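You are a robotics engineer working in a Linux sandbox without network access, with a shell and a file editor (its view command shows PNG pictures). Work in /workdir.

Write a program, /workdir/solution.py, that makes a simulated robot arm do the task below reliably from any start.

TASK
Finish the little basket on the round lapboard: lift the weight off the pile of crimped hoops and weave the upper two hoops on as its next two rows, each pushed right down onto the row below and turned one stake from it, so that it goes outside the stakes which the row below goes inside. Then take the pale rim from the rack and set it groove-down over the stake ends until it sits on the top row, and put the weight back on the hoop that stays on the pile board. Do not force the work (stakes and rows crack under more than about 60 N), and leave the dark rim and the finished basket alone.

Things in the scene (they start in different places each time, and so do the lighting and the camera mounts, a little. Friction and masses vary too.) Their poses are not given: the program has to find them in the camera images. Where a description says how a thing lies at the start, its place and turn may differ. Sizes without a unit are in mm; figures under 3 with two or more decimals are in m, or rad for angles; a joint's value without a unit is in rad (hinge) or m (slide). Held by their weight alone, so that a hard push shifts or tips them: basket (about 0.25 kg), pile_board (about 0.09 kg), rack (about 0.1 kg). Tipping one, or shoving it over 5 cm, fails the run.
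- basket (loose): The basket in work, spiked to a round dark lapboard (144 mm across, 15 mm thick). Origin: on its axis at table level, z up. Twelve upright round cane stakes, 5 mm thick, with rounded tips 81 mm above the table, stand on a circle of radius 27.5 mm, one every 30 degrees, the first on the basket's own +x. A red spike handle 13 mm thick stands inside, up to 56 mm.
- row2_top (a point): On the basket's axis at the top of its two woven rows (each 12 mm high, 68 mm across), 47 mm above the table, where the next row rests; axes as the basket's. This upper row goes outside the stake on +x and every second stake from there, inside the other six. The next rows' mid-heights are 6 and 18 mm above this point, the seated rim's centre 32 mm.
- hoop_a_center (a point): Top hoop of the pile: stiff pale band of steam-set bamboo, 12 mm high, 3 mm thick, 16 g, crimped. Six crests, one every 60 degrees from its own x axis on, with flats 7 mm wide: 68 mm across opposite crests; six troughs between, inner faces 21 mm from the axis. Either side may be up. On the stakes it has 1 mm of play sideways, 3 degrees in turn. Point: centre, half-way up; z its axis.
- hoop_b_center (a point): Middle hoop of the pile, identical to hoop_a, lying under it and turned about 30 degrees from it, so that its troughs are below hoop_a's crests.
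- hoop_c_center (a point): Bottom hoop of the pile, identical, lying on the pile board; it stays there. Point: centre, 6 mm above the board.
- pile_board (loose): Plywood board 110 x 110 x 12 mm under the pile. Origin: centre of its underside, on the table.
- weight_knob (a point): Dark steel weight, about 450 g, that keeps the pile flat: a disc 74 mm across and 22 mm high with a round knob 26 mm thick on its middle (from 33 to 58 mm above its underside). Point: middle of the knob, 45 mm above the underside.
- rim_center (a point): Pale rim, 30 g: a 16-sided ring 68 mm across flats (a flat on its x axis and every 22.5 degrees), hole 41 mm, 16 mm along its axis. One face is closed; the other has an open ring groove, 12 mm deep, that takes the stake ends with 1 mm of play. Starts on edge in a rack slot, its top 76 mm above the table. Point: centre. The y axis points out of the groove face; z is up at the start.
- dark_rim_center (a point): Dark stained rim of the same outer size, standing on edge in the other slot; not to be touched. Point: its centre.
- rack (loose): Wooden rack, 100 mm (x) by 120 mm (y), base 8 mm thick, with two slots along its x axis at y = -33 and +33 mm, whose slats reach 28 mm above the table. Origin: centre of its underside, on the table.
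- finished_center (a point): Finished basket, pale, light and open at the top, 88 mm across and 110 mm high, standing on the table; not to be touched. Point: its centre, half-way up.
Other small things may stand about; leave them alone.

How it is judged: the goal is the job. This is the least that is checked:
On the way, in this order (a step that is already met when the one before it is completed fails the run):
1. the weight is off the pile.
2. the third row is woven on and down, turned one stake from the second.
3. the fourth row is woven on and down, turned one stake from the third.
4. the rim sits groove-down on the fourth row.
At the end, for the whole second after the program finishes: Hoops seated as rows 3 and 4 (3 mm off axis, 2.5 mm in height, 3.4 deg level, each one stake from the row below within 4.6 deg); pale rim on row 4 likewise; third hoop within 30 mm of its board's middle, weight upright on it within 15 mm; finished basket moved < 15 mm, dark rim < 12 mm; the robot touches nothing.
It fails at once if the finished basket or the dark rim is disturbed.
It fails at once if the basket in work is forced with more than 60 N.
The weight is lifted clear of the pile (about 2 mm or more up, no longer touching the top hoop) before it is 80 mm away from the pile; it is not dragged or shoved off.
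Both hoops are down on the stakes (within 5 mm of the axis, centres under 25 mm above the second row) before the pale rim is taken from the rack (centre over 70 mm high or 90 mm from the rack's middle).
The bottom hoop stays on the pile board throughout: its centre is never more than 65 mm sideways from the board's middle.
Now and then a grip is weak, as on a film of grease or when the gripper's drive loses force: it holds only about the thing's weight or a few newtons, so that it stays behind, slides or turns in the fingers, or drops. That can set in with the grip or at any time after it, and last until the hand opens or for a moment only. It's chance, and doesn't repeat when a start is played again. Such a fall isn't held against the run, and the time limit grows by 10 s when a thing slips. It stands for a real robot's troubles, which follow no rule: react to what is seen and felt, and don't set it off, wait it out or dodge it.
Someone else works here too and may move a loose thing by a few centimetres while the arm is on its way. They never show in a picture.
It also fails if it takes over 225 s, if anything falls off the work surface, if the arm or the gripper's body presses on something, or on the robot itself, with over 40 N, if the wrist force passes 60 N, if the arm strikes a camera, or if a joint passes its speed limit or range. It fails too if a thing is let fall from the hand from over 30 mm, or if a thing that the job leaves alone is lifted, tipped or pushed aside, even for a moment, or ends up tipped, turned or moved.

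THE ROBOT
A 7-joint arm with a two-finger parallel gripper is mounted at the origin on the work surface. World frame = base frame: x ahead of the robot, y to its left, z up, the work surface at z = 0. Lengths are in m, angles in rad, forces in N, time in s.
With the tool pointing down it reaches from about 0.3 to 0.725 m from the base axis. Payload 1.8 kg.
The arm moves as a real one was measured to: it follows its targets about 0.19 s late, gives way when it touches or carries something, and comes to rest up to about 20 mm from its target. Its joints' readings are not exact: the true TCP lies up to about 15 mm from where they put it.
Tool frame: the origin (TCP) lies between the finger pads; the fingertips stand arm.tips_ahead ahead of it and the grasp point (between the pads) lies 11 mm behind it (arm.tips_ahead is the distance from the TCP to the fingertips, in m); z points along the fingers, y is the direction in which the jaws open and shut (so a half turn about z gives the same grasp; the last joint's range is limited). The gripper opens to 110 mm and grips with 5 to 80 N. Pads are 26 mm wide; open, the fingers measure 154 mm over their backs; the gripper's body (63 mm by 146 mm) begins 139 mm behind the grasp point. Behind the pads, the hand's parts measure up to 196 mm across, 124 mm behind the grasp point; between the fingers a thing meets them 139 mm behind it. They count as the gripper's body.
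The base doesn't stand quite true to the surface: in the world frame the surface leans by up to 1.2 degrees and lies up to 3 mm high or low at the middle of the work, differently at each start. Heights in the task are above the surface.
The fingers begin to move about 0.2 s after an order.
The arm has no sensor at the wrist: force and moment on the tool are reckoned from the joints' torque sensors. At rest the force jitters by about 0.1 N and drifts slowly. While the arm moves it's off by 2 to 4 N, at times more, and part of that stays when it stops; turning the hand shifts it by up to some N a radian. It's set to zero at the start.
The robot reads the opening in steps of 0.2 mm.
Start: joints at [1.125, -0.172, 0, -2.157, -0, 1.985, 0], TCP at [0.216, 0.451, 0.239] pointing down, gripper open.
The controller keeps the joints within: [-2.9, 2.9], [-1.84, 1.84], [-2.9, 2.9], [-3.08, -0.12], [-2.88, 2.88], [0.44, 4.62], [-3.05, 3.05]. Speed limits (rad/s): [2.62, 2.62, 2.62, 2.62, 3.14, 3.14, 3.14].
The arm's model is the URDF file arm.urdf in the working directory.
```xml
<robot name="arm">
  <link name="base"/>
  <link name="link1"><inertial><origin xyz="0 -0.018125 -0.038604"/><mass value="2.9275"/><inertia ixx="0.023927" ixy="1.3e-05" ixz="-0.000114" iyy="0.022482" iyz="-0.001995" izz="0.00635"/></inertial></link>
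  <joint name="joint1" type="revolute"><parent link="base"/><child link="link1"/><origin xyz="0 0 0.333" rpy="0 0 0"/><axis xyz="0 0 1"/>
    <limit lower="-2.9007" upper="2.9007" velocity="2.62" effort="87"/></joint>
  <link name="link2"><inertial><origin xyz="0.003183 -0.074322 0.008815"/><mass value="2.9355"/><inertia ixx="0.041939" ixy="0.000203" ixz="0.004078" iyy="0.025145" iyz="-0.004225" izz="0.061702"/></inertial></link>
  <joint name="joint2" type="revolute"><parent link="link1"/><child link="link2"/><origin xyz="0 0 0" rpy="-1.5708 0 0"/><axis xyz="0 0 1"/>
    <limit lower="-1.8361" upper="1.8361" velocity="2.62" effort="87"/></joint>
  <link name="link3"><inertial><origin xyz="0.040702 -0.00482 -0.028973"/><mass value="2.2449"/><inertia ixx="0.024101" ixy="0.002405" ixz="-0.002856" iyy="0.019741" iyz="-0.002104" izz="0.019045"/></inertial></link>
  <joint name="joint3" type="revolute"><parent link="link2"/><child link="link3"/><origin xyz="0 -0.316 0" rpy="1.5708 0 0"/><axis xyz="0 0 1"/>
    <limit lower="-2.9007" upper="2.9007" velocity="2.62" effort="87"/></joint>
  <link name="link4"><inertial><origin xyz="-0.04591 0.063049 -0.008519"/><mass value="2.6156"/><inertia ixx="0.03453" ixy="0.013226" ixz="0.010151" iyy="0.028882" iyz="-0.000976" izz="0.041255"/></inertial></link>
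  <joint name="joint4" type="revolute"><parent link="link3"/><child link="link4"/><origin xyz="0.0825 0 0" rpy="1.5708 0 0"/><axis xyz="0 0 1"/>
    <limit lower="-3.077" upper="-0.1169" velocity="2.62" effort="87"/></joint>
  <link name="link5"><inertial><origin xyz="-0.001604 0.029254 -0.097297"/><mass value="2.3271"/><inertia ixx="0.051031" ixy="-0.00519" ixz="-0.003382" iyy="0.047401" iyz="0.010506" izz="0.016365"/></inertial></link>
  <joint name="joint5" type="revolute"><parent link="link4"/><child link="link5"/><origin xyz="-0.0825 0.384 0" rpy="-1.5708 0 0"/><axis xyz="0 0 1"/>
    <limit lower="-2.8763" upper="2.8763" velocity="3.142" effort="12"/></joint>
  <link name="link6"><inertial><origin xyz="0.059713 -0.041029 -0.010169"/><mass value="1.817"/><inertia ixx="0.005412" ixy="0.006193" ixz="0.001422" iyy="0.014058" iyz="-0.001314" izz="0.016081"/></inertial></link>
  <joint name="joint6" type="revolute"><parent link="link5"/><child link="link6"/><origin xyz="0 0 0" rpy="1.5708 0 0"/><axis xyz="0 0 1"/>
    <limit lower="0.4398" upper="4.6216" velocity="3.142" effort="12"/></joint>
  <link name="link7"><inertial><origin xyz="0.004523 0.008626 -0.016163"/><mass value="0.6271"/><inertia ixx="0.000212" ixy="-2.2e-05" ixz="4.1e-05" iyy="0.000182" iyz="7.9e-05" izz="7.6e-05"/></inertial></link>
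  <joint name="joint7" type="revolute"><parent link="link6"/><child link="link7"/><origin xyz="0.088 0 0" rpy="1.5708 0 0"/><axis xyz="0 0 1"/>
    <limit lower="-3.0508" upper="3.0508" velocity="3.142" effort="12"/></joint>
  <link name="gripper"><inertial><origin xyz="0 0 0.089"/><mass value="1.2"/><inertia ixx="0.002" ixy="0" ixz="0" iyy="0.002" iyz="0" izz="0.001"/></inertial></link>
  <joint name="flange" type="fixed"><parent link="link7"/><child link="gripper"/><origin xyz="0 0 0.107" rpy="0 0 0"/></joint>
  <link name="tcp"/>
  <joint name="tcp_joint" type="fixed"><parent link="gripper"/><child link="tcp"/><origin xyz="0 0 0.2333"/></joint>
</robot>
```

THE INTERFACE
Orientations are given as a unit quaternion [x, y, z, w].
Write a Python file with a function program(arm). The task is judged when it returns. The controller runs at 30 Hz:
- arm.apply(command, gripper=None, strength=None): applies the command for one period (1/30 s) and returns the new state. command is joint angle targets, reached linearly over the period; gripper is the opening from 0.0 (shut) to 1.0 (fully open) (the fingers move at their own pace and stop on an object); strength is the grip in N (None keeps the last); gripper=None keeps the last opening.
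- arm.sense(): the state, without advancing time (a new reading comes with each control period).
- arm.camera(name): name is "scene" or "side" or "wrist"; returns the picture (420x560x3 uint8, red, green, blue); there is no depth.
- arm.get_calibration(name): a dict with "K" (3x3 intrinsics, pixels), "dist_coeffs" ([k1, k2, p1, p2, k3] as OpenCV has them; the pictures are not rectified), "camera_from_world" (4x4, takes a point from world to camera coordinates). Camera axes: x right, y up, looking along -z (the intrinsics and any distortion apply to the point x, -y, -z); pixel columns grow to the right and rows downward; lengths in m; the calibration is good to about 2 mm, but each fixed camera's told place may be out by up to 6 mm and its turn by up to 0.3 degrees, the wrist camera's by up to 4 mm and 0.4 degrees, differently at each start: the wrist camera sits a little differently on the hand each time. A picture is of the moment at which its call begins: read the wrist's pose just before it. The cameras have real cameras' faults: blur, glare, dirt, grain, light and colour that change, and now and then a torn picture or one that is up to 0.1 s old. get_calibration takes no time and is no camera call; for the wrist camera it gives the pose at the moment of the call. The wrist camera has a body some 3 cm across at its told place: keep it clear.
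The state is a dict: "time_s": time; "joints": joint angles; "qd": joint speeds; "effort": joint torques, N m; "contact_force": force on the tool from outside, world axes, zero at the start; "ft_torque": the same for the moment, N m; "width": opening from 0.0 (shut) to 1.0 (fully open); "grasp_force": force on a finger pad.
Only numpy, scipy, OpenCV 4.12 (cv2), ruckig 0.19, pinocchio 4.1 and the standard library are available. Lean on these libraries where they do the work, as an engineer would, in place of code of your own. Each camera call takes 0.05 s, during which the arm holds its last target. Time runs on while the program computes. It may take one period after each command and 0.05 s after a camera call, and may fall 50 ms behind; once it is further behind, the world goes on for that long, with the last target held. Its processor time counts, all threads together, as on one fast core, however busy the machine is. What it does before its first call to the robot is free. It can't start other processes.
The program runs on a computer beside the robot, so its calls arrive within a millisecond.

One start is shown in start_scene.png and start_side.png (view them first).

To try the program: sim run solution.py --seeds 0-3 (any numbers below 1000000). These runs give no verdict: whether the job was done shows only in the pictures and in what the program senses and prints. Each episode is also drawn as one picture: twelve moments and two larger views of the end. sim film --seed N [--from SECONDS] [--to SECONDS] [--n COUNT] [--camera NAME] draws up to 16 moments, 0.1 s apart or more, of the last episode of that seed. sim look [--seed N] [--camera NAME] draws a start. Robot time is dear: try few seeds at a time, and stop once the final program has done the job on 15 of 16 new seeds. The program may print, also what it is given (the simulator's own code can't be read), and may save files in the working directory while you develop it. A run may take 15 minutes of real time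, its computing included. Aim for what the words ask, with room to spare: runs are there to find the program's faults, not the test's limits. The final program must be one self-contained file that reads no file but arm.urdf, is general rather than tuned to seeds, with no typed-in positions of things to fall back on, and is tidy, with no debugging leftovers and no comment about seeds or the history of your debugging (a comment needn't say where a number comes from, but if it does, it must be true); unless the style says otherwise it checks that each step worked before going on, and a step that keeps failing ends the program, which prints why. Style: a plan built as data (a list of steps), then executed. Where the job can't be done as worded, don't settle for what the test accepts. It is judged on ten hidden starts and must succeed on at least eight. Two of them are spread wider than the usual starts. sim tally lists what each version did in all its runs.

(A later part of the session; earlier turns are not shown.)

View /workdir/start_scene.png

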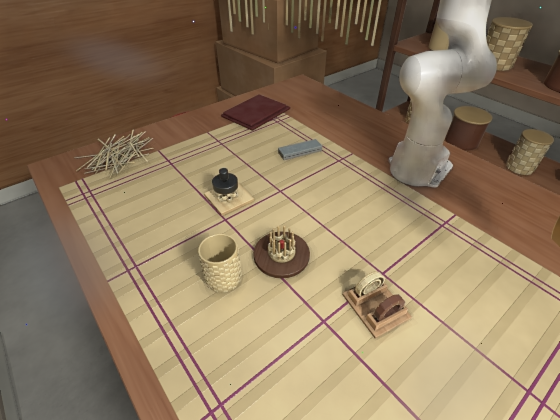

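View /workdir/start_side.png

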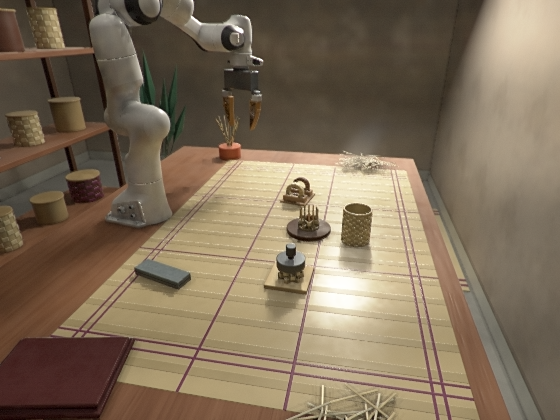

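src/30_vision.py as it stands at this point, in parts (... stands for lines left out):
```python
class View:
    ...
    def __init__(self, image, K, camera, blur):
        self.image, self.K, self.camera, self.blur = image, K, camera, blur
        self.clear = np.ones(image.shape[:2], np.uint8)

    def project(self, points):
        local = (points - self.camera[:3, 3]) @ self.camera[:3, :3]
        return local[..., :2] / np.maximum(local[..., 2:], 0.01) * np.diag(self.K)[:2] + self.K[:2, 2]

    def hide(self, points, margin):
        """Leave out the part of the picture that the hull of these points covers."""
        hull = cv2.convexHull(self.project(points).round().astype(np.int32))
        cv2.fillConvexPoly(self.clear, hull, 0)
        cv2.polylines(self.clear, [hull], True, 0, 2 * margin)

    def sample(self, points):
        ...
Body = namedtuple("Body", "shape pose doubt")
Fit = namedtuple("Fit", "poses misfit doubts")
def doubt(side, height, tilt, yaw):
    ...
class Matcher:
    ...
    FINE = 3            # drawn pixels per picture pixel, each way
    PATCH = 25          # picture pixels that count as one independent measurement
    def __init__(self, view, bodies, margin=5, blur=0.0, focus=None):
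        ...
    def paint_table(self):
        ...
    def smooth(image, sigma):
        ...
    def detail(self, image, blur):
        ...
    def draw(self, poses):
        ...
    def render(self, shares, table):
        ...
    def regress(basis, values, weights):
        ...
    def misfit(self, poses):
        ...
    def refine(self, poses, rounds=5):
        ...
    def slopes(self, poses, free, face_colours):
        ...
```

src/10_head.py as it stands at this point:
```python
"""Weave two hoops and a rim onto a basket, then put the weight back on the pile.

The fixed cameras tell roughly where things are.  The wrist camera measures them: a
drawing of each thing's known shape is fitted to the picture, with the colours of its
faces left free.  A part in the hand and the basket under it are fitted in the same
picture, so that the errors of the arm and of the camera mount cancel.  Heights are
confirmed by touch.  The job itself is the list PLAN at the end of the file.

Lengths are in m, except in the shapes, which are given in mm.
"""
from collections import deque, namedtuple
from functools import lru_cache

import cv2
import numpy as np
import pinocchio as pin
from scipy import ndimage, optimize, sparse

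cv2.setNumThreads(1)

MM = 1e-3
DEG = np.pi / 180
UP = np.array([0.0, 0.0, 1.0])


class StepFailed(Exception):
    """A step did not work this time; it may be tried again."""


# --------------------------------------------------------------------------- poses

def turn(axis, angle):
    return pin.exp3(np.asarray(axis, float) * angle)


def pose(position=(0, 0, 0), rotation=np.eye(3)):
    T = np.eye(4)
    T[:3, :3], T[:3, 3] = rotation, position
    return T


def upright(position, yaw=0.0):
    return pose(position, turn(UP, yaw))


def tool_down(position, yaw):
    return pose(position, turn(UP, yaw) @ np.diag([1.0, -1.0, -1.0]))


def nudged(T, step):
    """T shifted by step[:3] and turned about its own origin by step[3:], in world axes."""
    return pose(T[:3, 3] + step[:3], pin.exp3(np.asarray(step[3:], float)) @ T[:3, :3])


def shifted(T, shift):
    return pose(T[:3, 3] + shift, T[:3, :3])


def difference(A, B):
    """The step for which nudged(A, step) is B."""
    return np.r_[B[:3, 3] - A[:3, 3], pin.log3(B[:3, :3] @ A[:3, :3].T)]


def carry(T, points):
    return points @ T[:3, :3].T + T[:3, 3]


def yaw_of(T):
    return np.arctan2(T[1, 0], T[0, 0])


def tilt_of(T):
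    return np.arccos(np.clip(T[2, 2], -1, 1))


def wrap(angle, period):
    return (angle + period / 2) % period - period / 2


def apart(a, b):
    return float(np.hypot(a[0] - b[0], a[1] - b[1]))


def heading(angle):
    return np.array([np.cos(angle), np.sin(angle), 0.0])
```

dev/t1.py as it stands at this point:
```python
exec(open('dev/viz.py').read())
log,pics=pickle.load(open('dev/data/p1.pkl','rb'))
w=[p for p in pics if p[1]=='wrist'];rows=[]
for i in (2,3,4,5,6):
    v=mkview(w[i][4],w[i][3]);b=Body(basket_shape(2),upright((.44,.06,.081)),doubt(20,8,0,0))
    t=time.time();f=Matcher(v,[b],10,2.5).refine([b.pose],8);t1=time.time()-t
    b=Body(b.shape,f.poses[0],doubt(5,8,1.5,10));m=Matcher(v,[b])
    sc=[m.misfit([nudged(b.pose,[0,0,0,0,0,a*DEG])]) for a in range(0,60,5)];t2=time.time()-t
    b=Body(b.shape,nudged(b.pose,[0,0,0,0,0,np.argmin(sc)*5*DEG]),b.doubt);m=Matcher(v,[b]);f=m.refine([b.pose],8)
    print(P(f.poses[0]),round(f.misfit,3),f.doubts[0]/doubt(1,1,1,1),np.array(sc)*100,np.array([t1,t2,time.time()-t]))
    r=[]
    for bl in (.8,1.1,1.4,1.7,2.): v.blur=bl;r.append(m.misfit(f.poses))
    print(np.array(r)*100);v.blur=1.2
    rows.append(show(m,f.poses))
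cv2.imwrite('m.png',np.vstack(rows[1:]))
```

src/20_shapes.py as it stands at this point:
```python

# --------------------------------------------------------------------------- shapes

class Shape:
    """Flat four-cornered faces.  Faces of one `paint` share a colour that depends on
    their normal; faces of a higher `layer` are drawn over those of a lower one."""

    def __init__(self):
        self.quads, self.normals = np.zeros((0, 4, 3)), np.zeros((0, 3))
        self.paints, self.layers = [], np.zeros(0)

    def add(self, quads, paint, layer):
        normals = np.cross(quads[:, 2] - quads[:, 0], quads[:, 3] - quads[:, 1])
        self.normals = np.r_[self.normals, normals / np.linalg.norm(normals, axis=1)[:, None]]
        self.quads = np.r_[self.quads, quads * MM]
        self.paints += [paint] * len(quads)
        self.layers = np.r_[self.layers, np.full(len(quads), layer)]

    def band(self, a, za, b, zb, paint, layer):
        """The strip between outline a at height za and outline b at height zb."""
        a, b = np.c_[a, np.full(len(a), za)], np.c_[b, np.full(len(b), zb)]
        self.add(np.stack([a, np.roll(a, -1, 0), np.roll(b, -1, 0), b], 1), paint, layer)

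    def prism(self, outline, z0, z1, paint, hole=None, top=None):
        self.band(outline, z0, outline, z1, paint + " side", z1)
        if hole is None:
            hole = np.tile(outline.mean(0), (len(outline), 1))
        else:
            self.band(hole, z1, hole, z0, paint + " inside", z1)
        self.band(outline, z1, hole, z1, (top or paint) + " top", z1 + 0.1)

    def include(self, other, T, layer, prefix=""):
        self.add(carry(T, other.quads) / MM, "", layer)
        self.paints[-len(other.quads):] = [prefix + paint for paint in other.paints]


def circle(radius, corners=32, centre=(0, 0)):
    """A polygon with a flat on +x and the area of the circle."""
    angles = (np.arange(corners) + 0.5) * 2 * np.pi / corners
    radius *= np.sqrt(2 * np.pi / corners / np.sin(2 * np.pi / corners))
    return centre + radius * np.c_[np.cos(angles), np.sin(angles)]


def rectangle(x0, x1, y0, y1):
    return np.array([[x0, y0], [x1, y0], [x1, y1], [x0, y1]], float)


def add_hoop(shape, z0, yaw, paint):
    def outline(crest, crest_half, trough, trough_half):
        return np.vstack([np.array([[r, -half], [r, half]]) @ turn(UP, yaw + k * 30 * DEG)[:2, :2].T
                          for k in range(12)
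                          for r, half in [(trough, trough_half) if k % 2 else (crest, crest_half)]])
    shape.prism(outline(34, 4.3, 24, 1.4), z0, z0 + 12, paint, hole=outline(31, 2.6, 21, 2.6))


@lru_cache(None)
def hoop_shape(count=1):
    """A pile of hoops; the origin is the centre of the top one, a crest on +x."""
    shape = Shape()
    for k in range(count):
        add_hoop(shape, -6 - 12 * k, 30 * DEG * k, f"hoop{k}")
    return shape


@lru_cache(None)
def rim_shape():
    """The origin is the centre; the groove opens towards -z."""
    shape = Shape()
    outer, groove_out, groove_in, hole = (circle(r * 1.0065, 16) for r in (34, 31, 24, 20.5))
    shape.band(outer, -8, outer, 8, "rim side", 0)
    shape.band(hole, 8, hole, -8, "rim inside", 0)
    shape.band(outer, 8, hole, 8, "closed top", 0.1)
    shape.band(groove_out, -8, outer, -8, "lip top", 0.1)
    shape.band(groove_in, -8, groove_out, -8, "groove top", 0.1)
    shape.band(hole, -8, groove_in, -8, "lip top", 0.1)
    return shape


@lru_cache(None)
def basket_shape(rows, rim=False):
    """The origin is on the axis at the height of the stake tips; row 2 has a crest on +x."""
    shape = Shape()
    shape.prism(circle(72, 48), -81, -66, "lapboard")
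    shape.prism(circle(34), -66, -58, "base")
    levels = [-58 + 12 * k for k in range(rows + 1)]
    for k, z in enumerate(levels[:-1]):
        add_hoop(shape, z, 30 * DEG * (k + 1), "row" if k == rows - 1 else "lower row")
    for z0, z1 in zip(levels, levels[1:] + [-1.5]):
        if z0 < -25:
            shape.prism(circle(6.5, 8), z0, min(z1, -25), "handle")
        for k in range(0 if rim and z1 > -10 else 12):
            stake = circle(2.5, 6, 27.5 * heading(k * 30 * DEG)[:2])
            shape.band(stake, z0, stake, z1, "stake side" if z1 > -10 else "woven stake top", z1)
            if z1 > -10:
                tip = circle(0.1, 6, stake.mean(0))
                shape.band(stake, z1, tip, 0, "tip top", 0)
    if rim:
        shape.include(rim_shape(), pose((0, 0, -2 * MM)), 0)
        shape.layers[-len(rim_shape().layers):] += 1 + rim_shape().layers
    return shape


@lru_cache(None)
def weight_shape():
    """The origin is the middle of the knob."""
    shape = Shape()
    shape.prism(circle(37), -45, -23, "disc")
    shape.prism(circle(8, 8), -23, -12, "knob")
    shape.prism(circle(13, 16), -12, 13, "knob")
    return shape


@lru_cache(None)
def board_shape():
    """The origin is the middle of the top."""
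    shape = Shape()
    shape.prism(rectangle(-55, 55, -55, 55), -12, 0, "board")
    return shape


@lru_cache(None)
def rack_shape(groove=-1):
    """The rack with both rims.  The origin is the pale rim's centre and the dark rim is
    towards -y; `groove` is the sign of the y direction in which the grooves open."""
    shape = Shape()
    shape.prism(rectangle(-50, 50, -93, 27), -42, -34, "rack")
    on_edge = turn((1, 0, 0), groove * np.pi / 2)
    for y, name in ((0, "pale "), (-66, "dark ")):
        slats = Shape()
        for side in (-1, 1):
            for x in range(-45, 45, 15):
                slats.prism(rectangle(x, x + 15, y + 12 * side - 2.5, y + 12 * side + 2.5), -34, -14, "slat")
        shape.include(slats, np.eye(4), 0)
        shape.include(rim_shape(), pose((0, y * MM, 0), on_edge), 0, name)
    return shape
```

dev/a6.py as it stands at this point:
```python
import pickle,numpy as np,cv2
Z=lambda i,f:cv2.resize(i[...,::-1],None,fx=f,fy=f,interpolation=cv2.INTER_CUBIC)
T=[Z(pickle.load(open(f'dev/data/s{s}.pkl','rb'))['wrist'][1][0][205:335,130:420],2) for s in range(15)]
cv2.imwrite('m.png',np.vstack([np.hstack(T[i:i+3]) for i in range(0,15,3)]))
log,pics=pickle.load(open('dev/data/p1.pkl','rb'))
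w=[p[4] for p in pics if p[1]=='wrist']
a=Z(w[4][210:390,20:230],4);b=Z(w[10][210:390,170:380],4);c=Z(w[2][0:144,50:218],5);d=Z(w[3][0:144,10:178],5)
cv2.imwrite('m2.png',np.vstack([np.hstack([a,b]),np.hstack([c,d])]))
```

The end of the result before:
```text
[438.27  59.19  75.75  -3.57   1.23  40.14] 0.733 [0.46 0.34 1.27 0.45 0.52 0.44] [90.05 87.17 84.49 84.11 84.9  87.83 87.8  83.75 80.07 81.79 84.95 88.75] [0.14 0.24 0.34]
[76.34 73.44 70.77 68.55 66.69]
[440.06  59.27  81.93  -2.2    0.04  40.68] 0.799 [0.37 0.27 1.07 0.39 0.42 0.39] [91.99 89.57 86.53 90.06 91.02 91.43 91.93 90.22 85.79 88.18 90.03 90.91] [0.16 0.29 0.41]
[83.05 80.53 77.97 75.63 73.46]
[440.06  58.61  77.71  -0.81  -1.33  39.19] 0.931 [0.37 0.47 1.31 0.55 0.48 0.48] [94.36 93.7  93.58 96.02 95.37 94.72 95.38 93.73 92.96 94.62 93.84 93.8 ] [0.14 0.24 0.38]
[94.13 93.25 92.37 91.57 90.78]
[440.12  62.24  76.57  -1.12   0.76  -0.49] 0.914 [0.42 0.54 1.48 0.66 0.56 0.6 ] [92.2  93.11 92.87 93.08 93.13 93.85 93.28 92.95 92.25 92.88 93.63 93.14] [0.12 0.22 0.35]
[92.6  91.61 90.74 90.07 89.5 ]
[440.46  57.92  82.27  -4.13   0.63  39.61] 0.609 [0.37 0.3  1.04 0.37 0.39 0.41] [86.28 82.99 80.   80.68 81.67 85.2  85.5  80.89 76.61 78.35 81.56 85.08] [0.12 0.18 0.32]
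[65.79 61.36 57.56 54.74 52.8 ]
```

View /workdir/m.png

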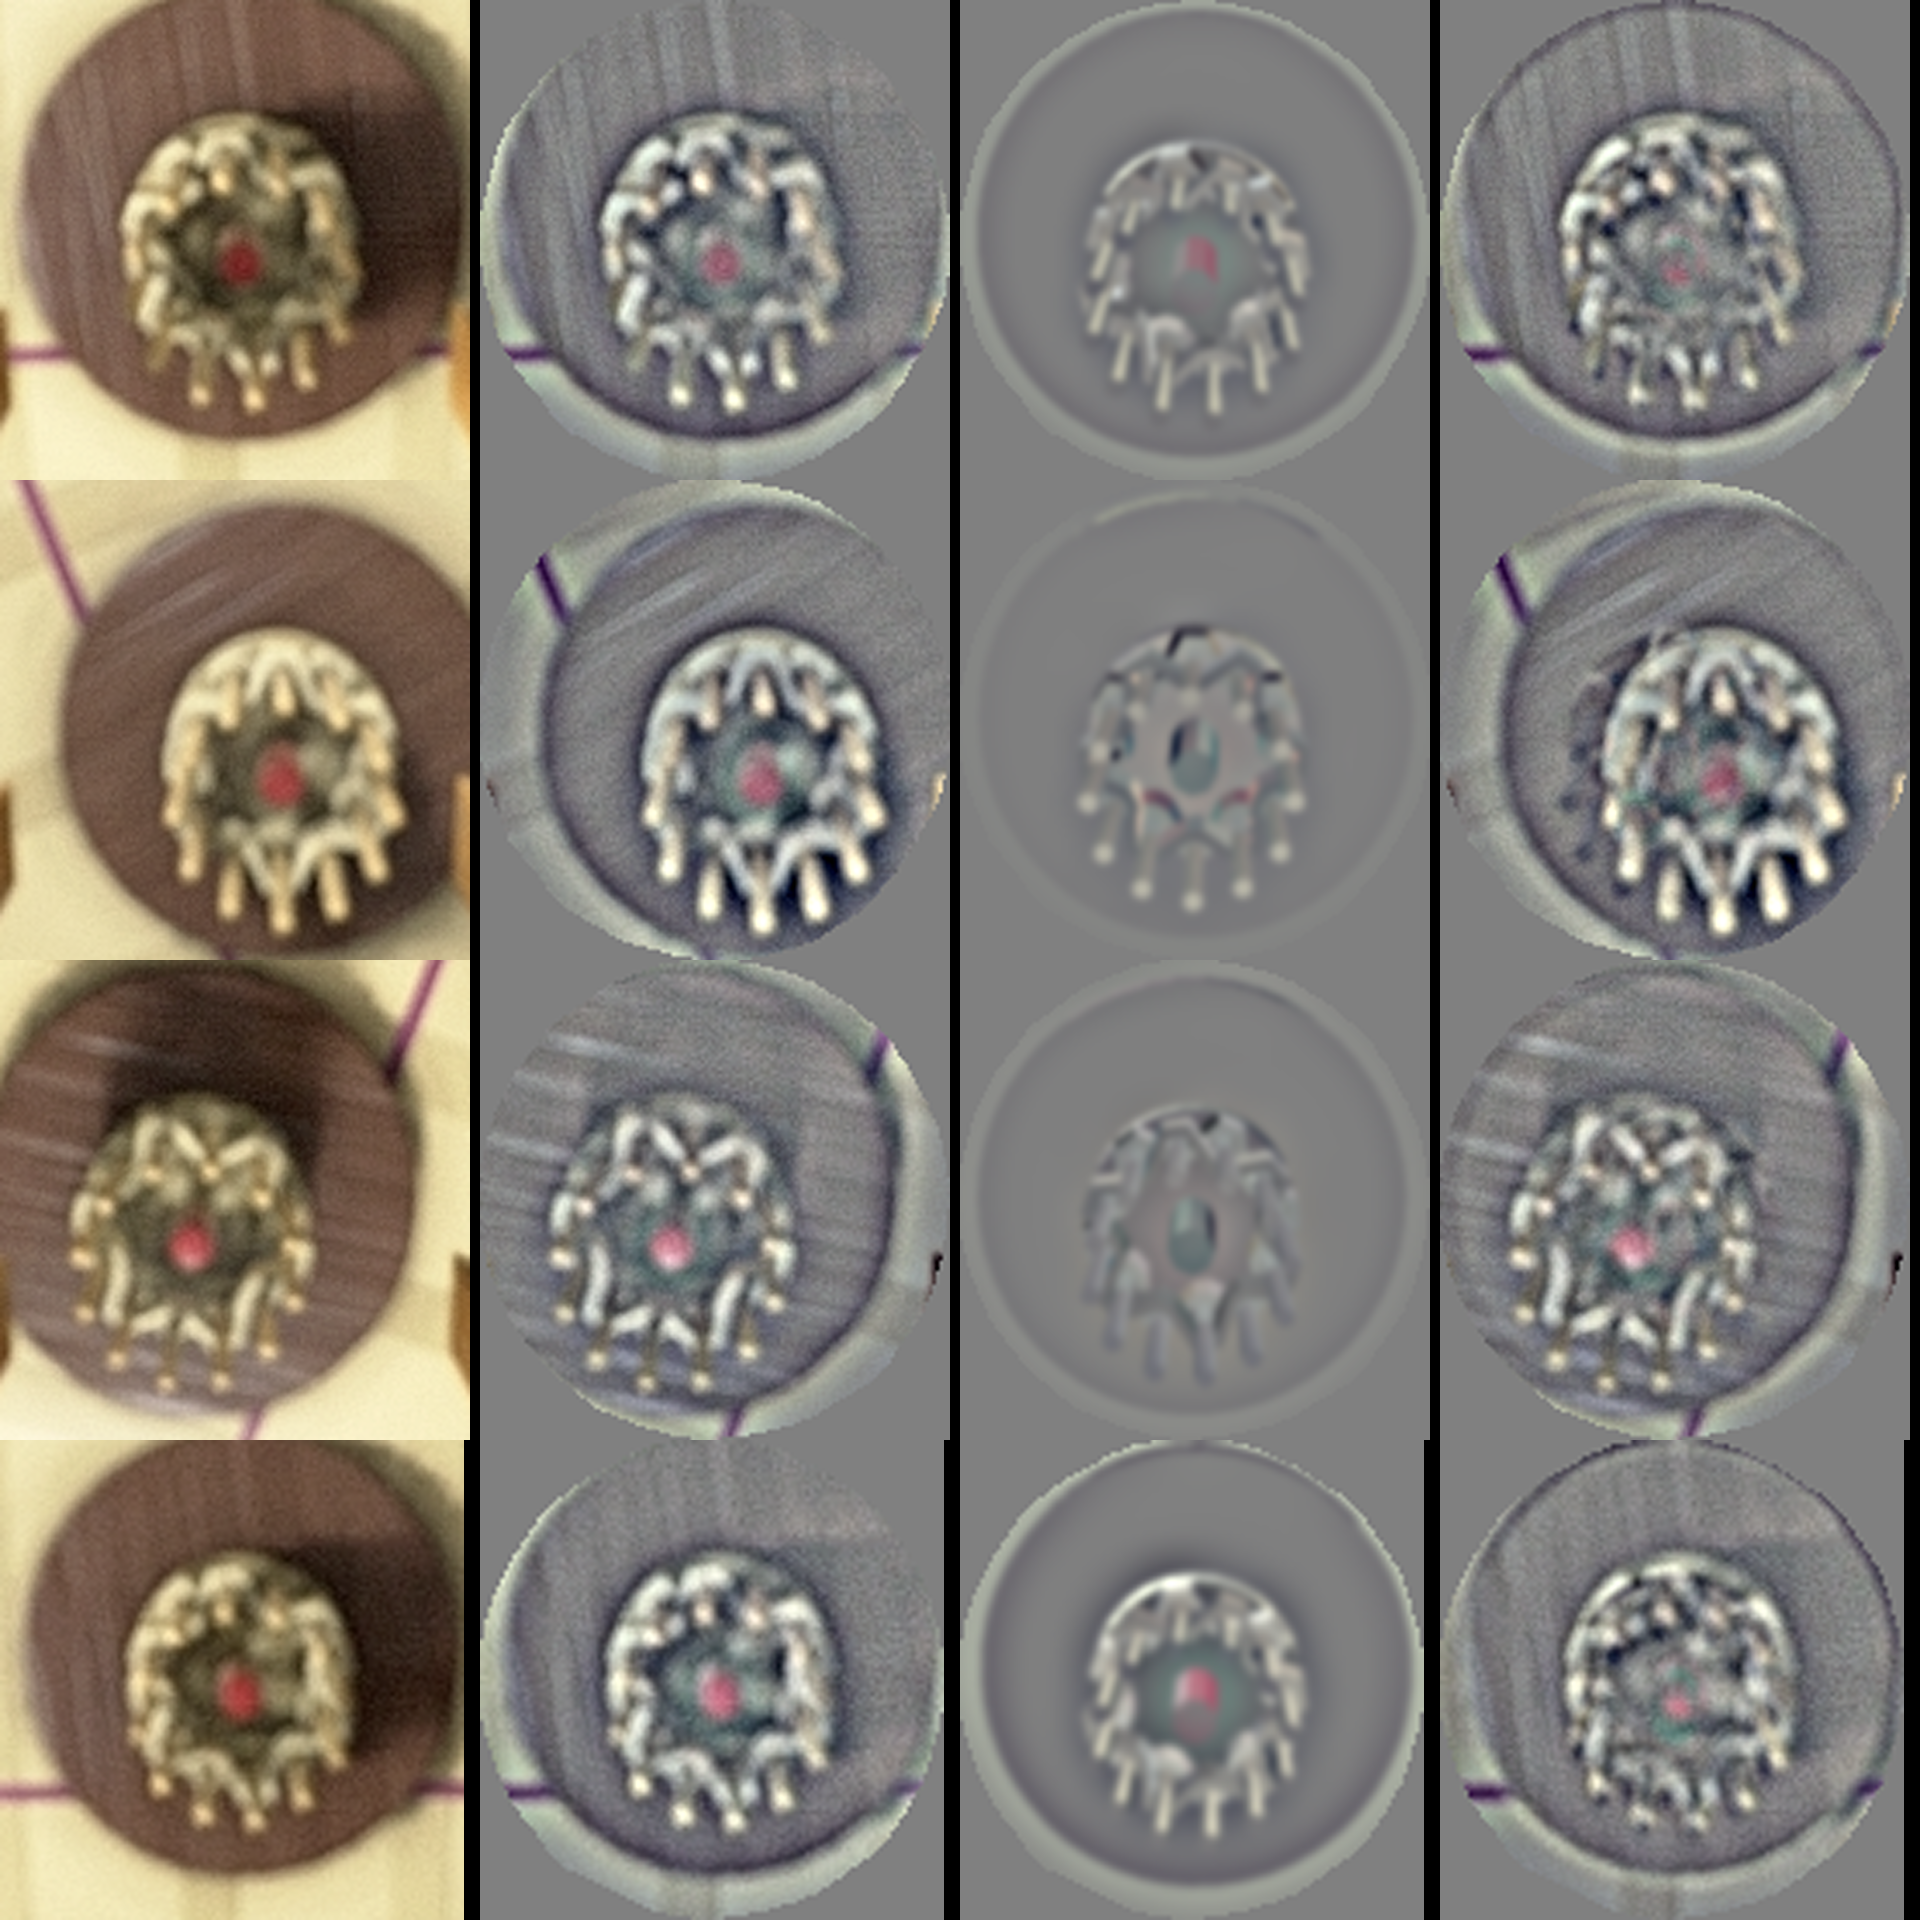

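```bash
cd /workdir; cat >> src/30_vision.py <<'E'

def search(view, shape, poses, reach, blur=1.2):
    """Slide a drawing of the shape at each pose over the picture, up to `reach` sideways.
    Returns (misfit, pose) for each, the best first."""
    T = poses[0]
    distance = (T[:3, 3] - view.camera[:3, 3]) @ view.camera[:3, 2]
    pad = int(reach / distance * view.K[1, 1] / 2 + 1) * 2
    first = Matcher(view, [Body(shape, T, None)], 3, blur, [Body(shape, T, None) for T in poses])
    (x, y), (w, h) = first.corner, first.size
    image, clear = (cv2.copyMakeBorder(a, *[pad] * 4, cv2.BORDER_CONSTANT)[y:y + h + 2 * pad, x:x + w + 2 * pad]
                    for a in (view.image, view.clear.astype(np.float32)))
    clear = clear[..., None]
    image = [first.smooth(image * clear, s) / (first.smooth(clear, s) + 1e-6) for s in (blur, first.shade)]
    image = ((image[0] - image[1]) * clear)[::2, ::2]
    mask = first.mask[::2, ::2, 0]
    energy = cv2.matchTemplate((image ** 2).sum(2), mask, cv2.TM_CCORR) + 12 * mask.sum()
    grid = [cv2.getOptimalDFTSize(n) for n in image.shape[:2]]
    spectrum = fft.rfft2(image.transpose(2, 0, 1), grid)
    found = []
    for T in poses:
        basis = np.zeros((h * w, first.table.shape[1]), np.float32)
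        basis[first.inside] = first.render(first.draw([T]), first.table)
        basis = basis.reshape(h, w, -1)[::2, ::2].reshape(mask.size, -1)
        power, axes = np.linalg.eigh(basis.T @ basis)
        strong = power > 0.004 * power[-1]
        basis = (basis @ (axes[:, strong] / np.sqrt(power[strong]))).T.reshape(-1, 1, *mask.shape)
        overlap = fft.irfft2(spectrum * fft.rfft2(basis, grid).conj(), grid)[..., :pad + 1, :pad + 1]
        score = (overlap ** 2).sum((0, 1)) / energy
        score = ndimage.zoom(score, (2 * pad + 1) / (pad + 1), order=3, mode="nearest")
        row, column = np.unravel_index(score.argmax(), score.shape)
        spot = view.on_level(view.project(T[:3, 3]) + (column - pad, row - pad), T[2, 3])
        found.append((1 - float(score.max()), pose(spot, T[:3, :3])))
    return sorted(found, key=lambda item: item[0])

E
python - <<'E'
import re
p='/workdir/src/30_vision.py';s=open(p).read()
s=s.replace('''    def hide(self''','''    def on_level(self, pixel, height):
        """The point at this height that is seen at this pixel."""
        ray = self.camera[:3, :3] @ np.linalg.solve(self.K, np.r_[pixel, 1.0])
        return self.camera[:3, 3] + ray * (height - self.camera[2, 3]) / ray[2]

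    def hide(self''')
open(p,'w').write(s)
p='/workdir/src/10_head.py';s=open(p).read()
s=s.replace('import ndimage','import fft, ndimage');open(p,'w').write(s)
E
cat > dev/t1.py <<'E'
exec(open('dev/viz.py').read())
log,pics=pickle.load(open('dev/data/p1.pkl','rb'))
w=[p for p in pics if p[1]=='wrist'];rows=[]
for i in (2,3,4,5,6):
    v=mkview(w[i][4],w[i][3]);sh=basket_shape(2)
    t=time.time();r=search(v,sh,[upright((.44,.06,.081))],.05,2);t1=time.time()-t;print(r[0][0],P(r[0][1]))
    b=Body(sh,r[0][1],doubt(5,8,1.5,0));f=Matcher(v,[b],6,2).refine([b.pose]);print(P(f.poses[0]))
    b=Body(b.shape,f.poses[0],doubt(5,8,1.5,10));m=Matcher(v,[b])
    sc=[m.misfit([nudged(b.pose,[0,0,0,0,0,a*DEG])]) for a in range(0,60,5)];t2=time.time()-t
    b=Body(b.shape,nudged(b.pose,[0,0,0,0,0,np.argmin(sc)*5*DEG]),b.doubt);m=Matcher(v,[b]);f=m.refine([b.pose],8)
    print(P(f.poses[0]),round(f.misfit,3),f.doubts[0]/doubt(1,1,1,1),np.array(sc)*100,np.array([t1,t2,time.time()-t]))
    r=[]
    for bl in (.8,1.1,1.4,1.7,2.): v.blur=bl;r.append(m.misfit(f.poses))
    print(np.array(r)*100,P(m.refine(f.poses,8).poses[0]));v.blur=1.2
    rows.append(show(m,f.poses))
cv2.imwrite('m.png',np.vstack(rows[1:]))
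E
python dev/t1.py
```

View /workdir/m.png

```text
0.5779805481433868 [449.9   57.74  81.     0.     0.     0.  ]
[450.02  56.47  88.36  -1.88   1.22   0.03]
[450.12  55.93  88.86  -2.01   0.47   8.93] 0.307 [0.15 0.12 0.44 0.16 0.17 0.22] [51.07 38.79 31.62 47.54 55.89 55.67 53.94 45.52 39.27 52.82 61.79 63.03] [0.02 0.2  0.26]
[32.87 30.75 29.88 30.05 31.11] [450.21  55.76  88.66  -1.87   0.44   8.66]
0.6755855679512024 [449.86  58.18  81.     0.     0.     0.  ]
[450.19  56.66  87.19  -0.89  -0.42  -0.  ]
[449.86  57.03  87.84  -1.23  -0.21   9.06] 0.414 [0.14 0.1  0.32 0.13 0.15 0.18] [58.69 48.46 45.04 58.95 63.9  61.19 59.74 54.67 52.57 62.91 67.41 66.15] [0.03 0.24 0.31]
[43.72 41.46 40.2  39.8  40.12] [449.98  57.08  88.88  -1.32  -0.07   8.71]
0.6512118875980377 [452.7   55.05  81.     0.     0.     0.  ]
[453.23  54.89  87.58  -0.47   0.76   0.  ]
[453.07  54.47  88.64  -0.82   0.34   8.8 ] 0.246 [0.08 0.13 0.3  0.14 0.12 0.13] [65.73 40.97 30.67 59.98 71.39 70.73 66.71 48.77 41.55 64.03 72.02 71.27] [0.02 0.23 0.31]
[27.68 24.79 23.12 22.54 22.92] [453.13  54.39  89.22  -0.84   0.47   8.61]
0.7280478775501251 [449.54  65.68  81.     0.     0.     0.  ]
[449.88  64.47  81.12  -1.65   0.01  -0.01]
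[451.05  63.31  83.98  -1.42  -0.16   9.01] 0.518 [0.12 0.18 0.44 0.19 0.18 0.19] [79.36 68.57 60.15 74.52 77.94 77.75 79.66 76.21 72.42 78.83 79.38 81.45] [0.02 0.21 0.31]
[53.89 51.82 50.6  50.17 50.48] [451.74  61.5   89.49  -1.64   0.79   8.91]
0.5643129646778107 [449.99  57.71  81.     0.     0.     0.  ]
[450.09  56.26  88.49  -1.79   0.94   0.01]
[450.05  55.95  88.75  -1.92   0.43   8.87] 0.289 [0.16 0.11 0.44 0.16 0.17 0.22] [49.54 36.13 30.29 46.49 54.47 54.03 52.36 43.83 38.49 52.21 59.83 59.98] [0.01 0.2  0.26]
[31.56 29.17 28.06 28.07 29.01] [450.23  55.8   89.53  -1.91   0.39   8.61]
```

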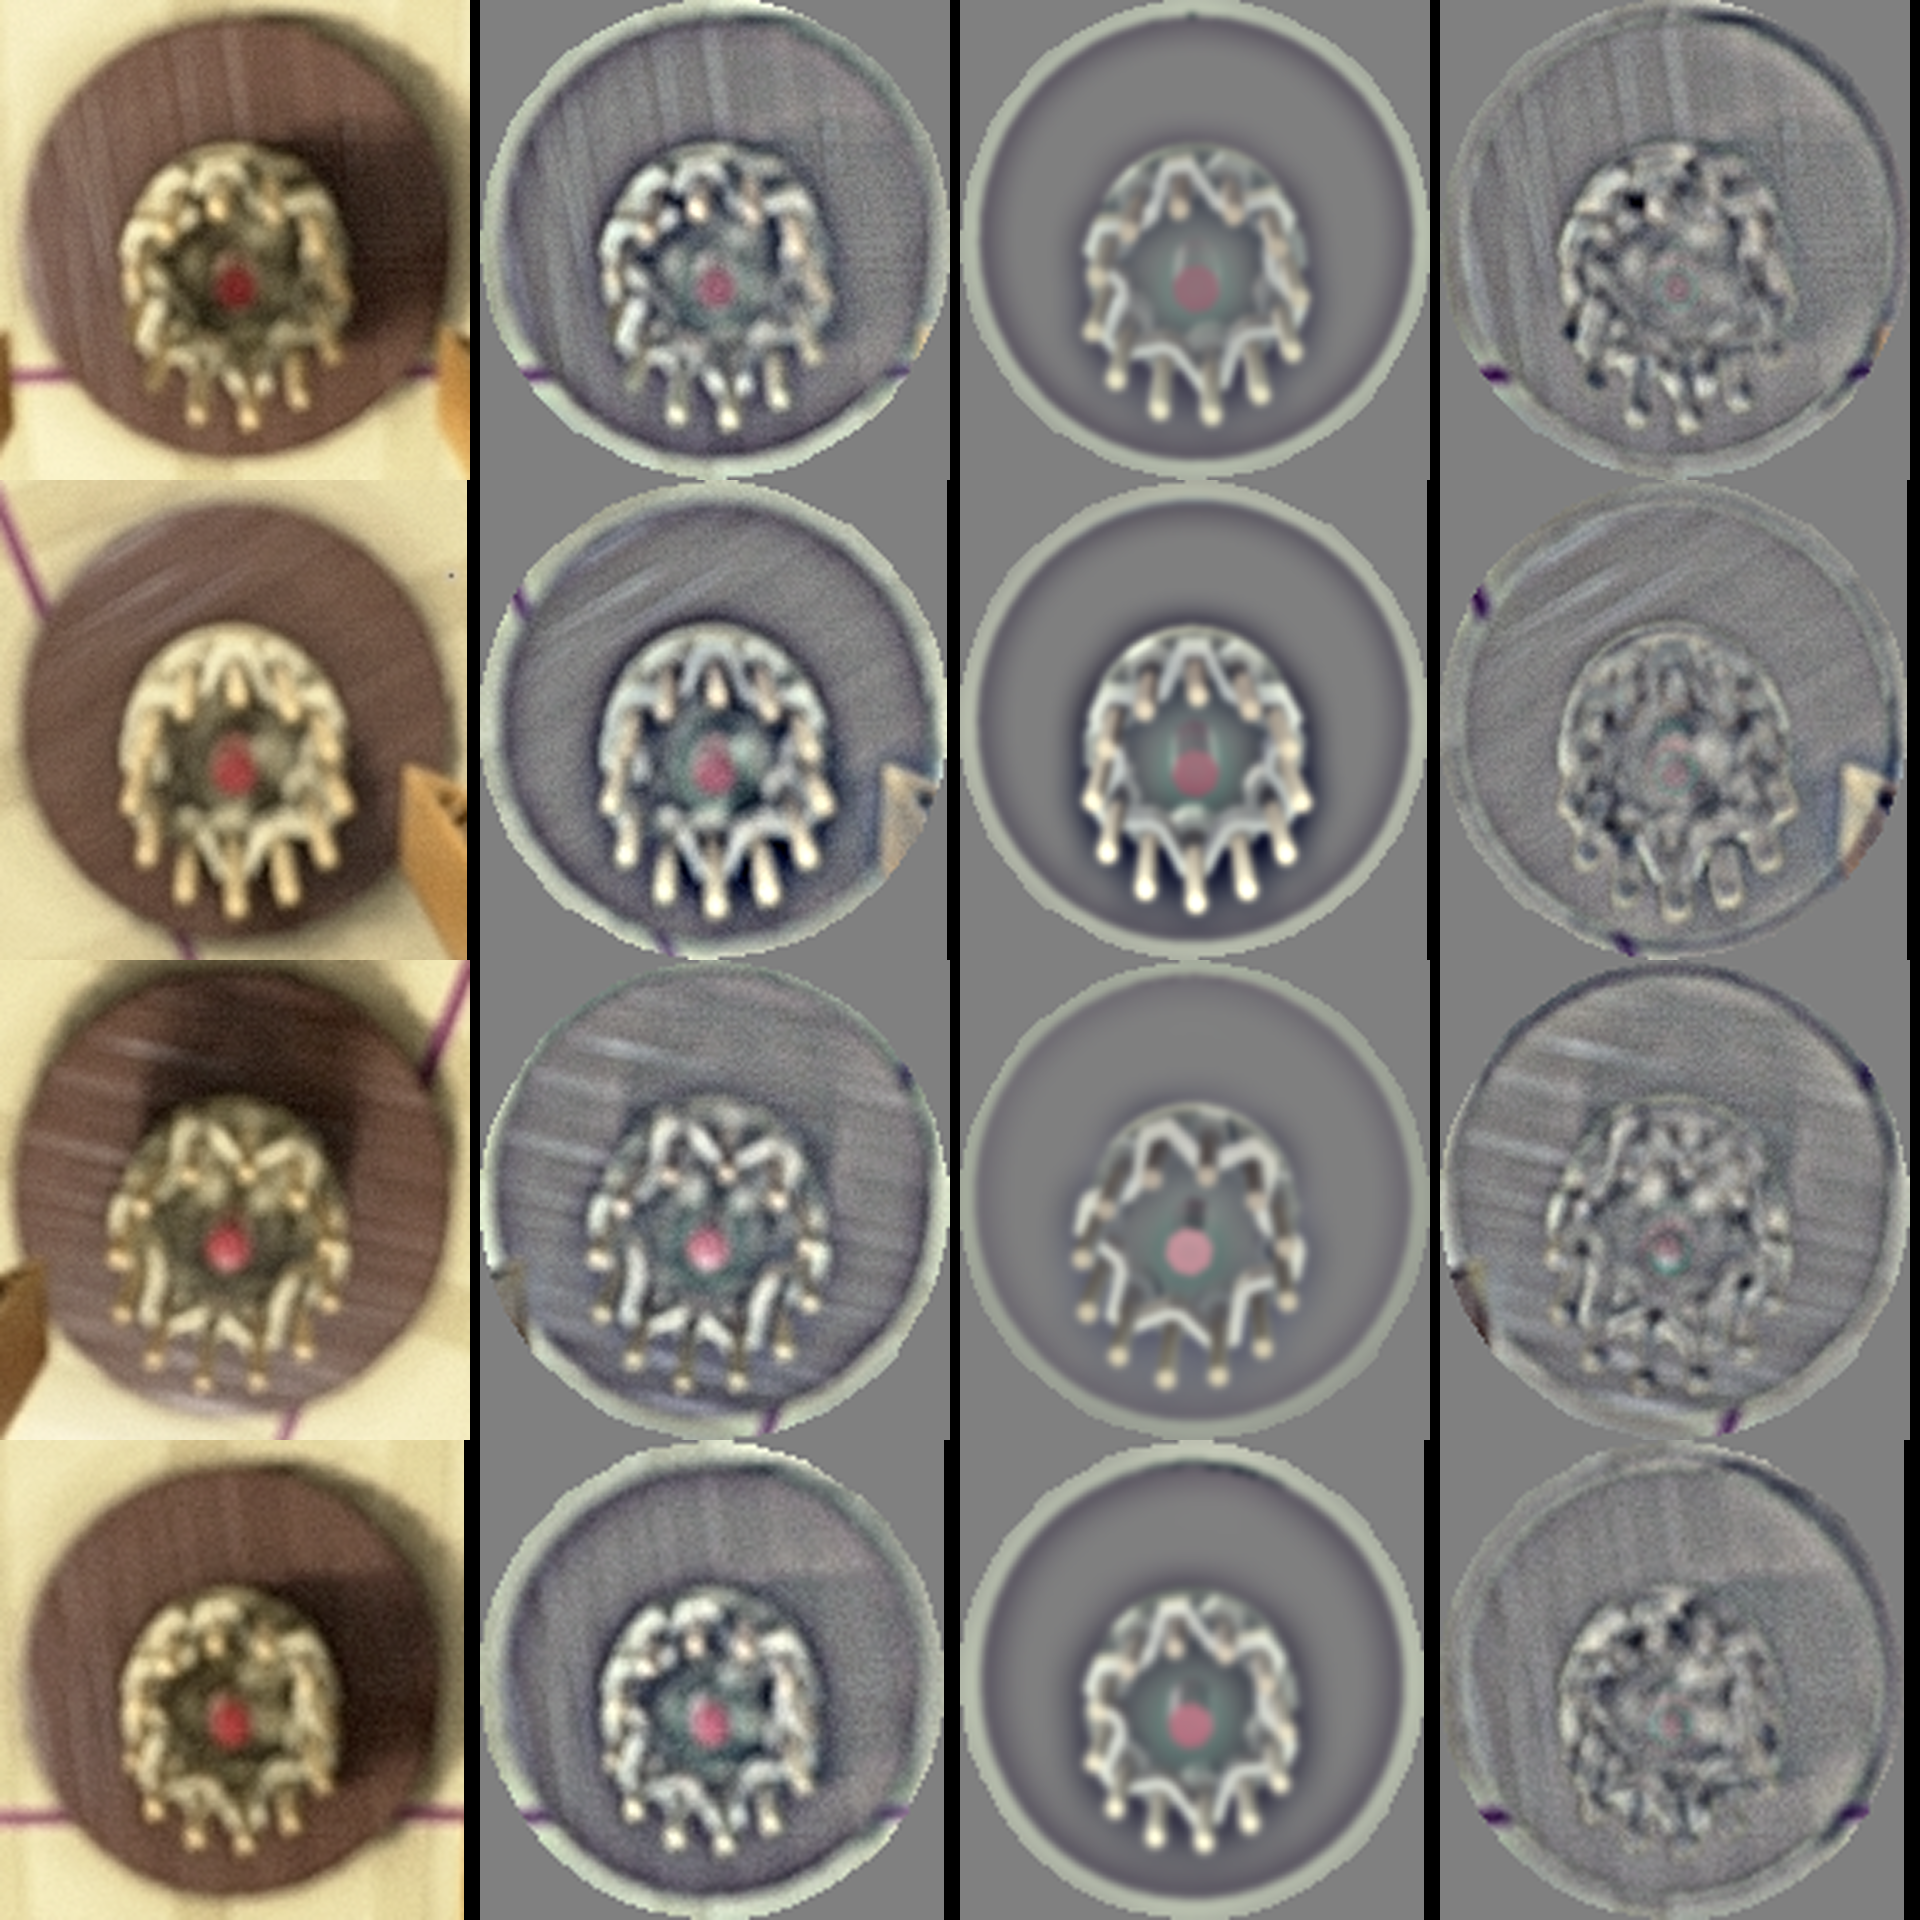

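```bash
cd /workdir; python - <<'E'
p='/workdir/src/20_shapes.py';s=open(p).read()
s=s.replace('''        if z0 < -25:
            shape.prism(circle(6.5, 8), z0, min(z1, -25), "handle")
''','')
s=s.replace('''    if rim:
        shape.include''','''    ball = [(circle(6.5 * np.cos(a), 8), -31.5 + 6.5 * np.sin(a)) for a in np.array([-45, 0, 45, 89]) * DEG]
    for low, high in zip(ball, ball[1:]):
        shape.band(*low, *high, "handle", -33)
    if rim:
        shape.include''')
open(p,'w').write(s)
E
cat > src/40_survey.py <<'E'

# --------------------------------------------------------------------------- survey

class Survey:
    """Maps of the arm's working area, made from the views of the fixed cameras."""

    CELL = 0.004

    def __init__(self, views):
        self.views = views
        self.x, self.y = np.meshgrid(np.arange(0.16, 0.92, self.CELL), np.arange(-0.56, 0.56, self.CELL))
        radius = np.hypot(self.x, self.y)
        self.in_reach = (radius > 0.3) & (radius < 0.78) & (self.x > 0.24) & (np.abs(self.y) < 0.5)
        self.mats = []
        for view in views:
            small = cv2.resize(self.flatten(view, 0.0), None, fx=0.5, fy=0.5, interpolation=cv2.INTER_AREA)
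            mat = cv2.medianBlur(small.astype(np.uint8), 41)
            self.mats.append(cv2.resize(mat, self.x.shape[::-1]).astype(np.float32))

    def flatten(self, view, height):
        return view.sample(np.dstack([self.x, self.y, np.full_like(self.x, height)]))

    def tints(self, height):
        """For each camera: how much darker, redder and bluer than the mat each cell looks."""
        for view, mat in zip(self.views, self.mats):
            red, green, blue = np.log((self.flatten(view, height) + 8) / (mat + 8)).transpose(2, 0, 1)
            yield -green, red - green, blue - red

    def ring_mean(self, values, inner, outer):
        steps = np.arange(-int(outer / self.CELL), int(outer / self.CELL) + 1) * self.CELL
        radius = np.hypot(*np.meshgrid(steps, steps))
        ring = ((radius >= inner) & (radius <= outer)).astype(np.float32)
        return cv2.filter2D(values.astype(np.float32), -1, ring / ring.sum())

    def beyond(self, spots, distance):
        return np.all([np.hypot(self.x - s[0], self.y - s[1]) > distance for s in spots], axis=0)

    def peak(self, score, allowed, least, name):
        cell = np.unravel_index(np.where(allowed, score, -1).argmax(), score.shape)
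        if score[cell] < least:
            raise StepFailed(f"the fixed cameras do not show the {name}")
        return np.array([self.x[cell], self.y[cell]])

    def find_all(self):
        """Where the basket, the weight on its pile, the rack and the finished basket stand."""
        ramp = lambda values, low, high: np.clip((values - low) / (high - low), 0, 1)
        brown = [ramp(dark, 0.2, 0.6) * ramp(red, 0.03, 0.15) for dark, red, _ in self.tints(0.015)]
        score = np.mean([self.ring_mean(b, 0.042, 0.068) - self.ring_mean(b, 0.08, 0.1) for b in brown], 0)
        basket = self.peak(score, self.in_reach, 0.2, "lapboard")

        steel = [ramp(dark, 0.2, 0.8) * ramp(blue, 0.05, 0.3) for dark, _, blue in self.tints(0.065)]
        steel = [np.maximum(self.ring_mean(s, 0, 0.032), 0) for s in steel]
        score = np.sqrt(np.prod(steel, 0)) + 0.2 * steel[0]
        weight = self.peak(score, self.in_reach & self.beyond([basket], 0.11), 0.15, "weight")

        wood = [ramp(red, 0.04, 0.15) * ramp(-blue, -0.15, 0.0) for _, red, blue in self.tints(0.02)]
        score = np.mean([self.ring_mean(w, 0, 0.055) - self.ring_mean(w, 0.085, 0.11) for w in wood], 0)
        rack = self.peak(score, self.in_reach & self.beyond([basket, weight], 0.125), 0.12, "rack")

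        woven = [np.maximum(self.ring_mean(rough, 0, 0.04), 0) for rough in self.roughness(0.055)]
        allowed = self.beyond([basket, weight, rack], 0.11) & (self.x > 0.3) & (np.abs(self.y) < 0.45)
        finished = self.peak(np.sqrt(np.prod(woven, 0)), allowed & (self.x < 0.86), 0.0, "finished basket")
        return basket, weight, rack, finished

    def roughness(self, height):
        """For each camera: fine detail, leaving out the mat's purple lines."""
        for view, (dark, red, blue) in zip(self.views, self.tints(height)):
            purple = cv2.dilate(((red > 0.06) & (red + blue > 0.08)).astype(np.uint8), np.ones((3, 3)))
            yield np.minimum(np.abs(dark - cv2.GaussianBlur(dark, (0, 0), 1.5)), 0.15) * (1 - purple)

    def room(self):
        """Each cell's distance from the nearest place that no camera sees as bare mat."""
        odd = [(np.hypot(red, blue) > 0.12) | (dark > 0.6) for dark, red, blue in self.tints(0.005)]
        odd = cv2.morphologyEx(np.all(odd, 0).astype(np.uint8), cv2.MORPH_OPEN, np.ones((5, 5)))
        return ndimage.distance_transform_edt(1 - odd) * self.CELL

E
cat > dev/t2.py <<'E'
exec(open('dev/viz.py').read())
import sys
tiles=[]
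for s in range(int(sys.argv[1]),int(sys.argv[2])):
    d=pickle.load(open(f'dev/data/s{s}.pkl','rb'))
    t=time.time();S=Survey([mkview(np.mean(d[c][1],0).astype(np.uint8),d[c][0],.7) for c in ('scene','side')])
    op=S.peak;sc=[]
    def pk(score,al,least,name):
        r=op(score,al,least,name);sc.append((np.where(al,score,-1).max(),np.where(al&S.beyond([r],.1),score,-1).max()));return r
    S.peak=pk
    r=S.find_all();room=S.room();print(s,np.array(r).ravel(),np.round(np.array(sc)*[[1],[1],[1],[10]],2).tolist(),round(time.time()-t,2))
    im=S.flatten(S.views[0],.01).astype(np.uint8)[...,::-1].copy();im[room==0]//=2;im[...,0][room==0]=255
    for p,c in zip(r,[(0,0,255),(255,255,0),(0,255,0),(255,255,255)]): cv2.circle(im,(int((p[0]-.16)/.004),int((p[1]+.56)/.004)),12,c)
    tiles.append(cv2.resize(im[::-1],None,fx=1.2,fy=1.2))
tiles+=[0*tiles[0]]*8
cv2.imwrite('m.png',np.vstack([np.hstack(tiles[i:i+8]) for i in range(0,len(tiles)-8,8)]))
E
python dev/t2.py 0 16
```

View /workdir/m.png

```text
0 [ 0.44  0.05  0.48 -0.3   0.59  0.22  0.66 -0.09] [[0.45, 0.41], [0.32, 0.03], [0.63, 0.26], [0.72, 0.52]] 0.08
1 [ 0.57 -0.02  0.5  -0.36  0.46  0.25  0.72  0.12] [[0.49, 0.2], [1.13, 0.04], [0.41, 0.1], [0.76, 0.39]] 0.06
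2 [ 0.44  0.29  0.53 -0.26  0.49  0.1   0.68  0.01] [[0.44, 0.4], [0.62, 0.03], [0.36, 0.26], [0.78, 0.48]] 0.05
3 [ 0.46  0.01  0.54 -0.22  0.51  0.38  0.63  0.04] [[0.47, 0.35], [0.39, 0.02], [0.51, 0.27], [0.72, 0.61]] 0.05
4 [ 0.61 -0.04  0.42 -0.28  0.4   0.18  0.62  0.11] [[0.38, 0.36], [0.39, 0.01], [0.68, 0.38], [0.59, 0.45]] 0.05
5 [ 0.6   0.    0.38  0.23  0.44 -0.26  0.8  -0.11] [[0.73, 0.3], [0.66, 0.03], [0.53, 0.22], [0.71, 0.45]] 0.05
6 [ 0.57 -0.04  0.4   0.38  0.59 -0.4   0.72  0.06] [[0.49, 0.27], [0.27, 0.1], [0.47, 0.22], [0.75, 0.46]] 0.06
7 [ 0.5   0.13  0.49 -0.19  0.42  0.39  0.72 -0.05] [[0.42, 0.26], [0.24, 0.04], [0.51, 0.33], [0.67, 0.37]] 0.05
8 [ 0.48  0.01  0.62  0.18  0.43 -0.26  0.47 -0.15] [[0.43, 0.24], [0.43, 0.05], [0.37, 0.09], [0.76, 0.73]] 0.05
9 [ 0.58 -0.06  0.56  0.2   0.44 -0.28  0.72  0.01] [[0.44, 0.28], [0.61, 0.04], [0.44, 0.12], [0.7, 0.49]] 0.05
10 [ 0.56 -0.12  0.42 -0.33  0.46  0.26  0.68 -0.04] [[0.36, 0.19], [0.62, 0.03], [0.3, 0.04], [0.61, 0.59]] 0.05
11 [ 0.53 -0.1   0.41  0.29  0.55 -0.33  0.7  -0.07] [[0.43, 0.26], [0.31, 0.03], [0.42, 0.35], [0.6, 0.6]] 0.05
12 [ 0.49  0.07  0.42 -0.19  0.51  0.29  0.65  0.02] [[0.27, 0.19], [1.14, 0.02], [0.36, 0.07], [0.67, 0.44]] 0.05
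13 [ 0.54  0.1   0.56 -0.26  0.46  0.4   0.74 -0.06] [[0.7, 0.39], [1.05, 0.04], [0.71, 0.2], [0.63, 0.48]] 0.05
14 [ 0.56  0.11  0.41  0.35  0.42 -0.22  0.72 -0.06] [[0.47, 0.28], [0.58, 0.05], [0.48, 0.15], [0.68, 0.44]] 0.05
15 [ 0.47 -0.07  0.58  0.15  0.56 -0.26  0.55 -0.15] [[0.57, 0.34], [0.8, 0.04], [0.55, 0.07], [0.74, 0.67]] 0.05
```

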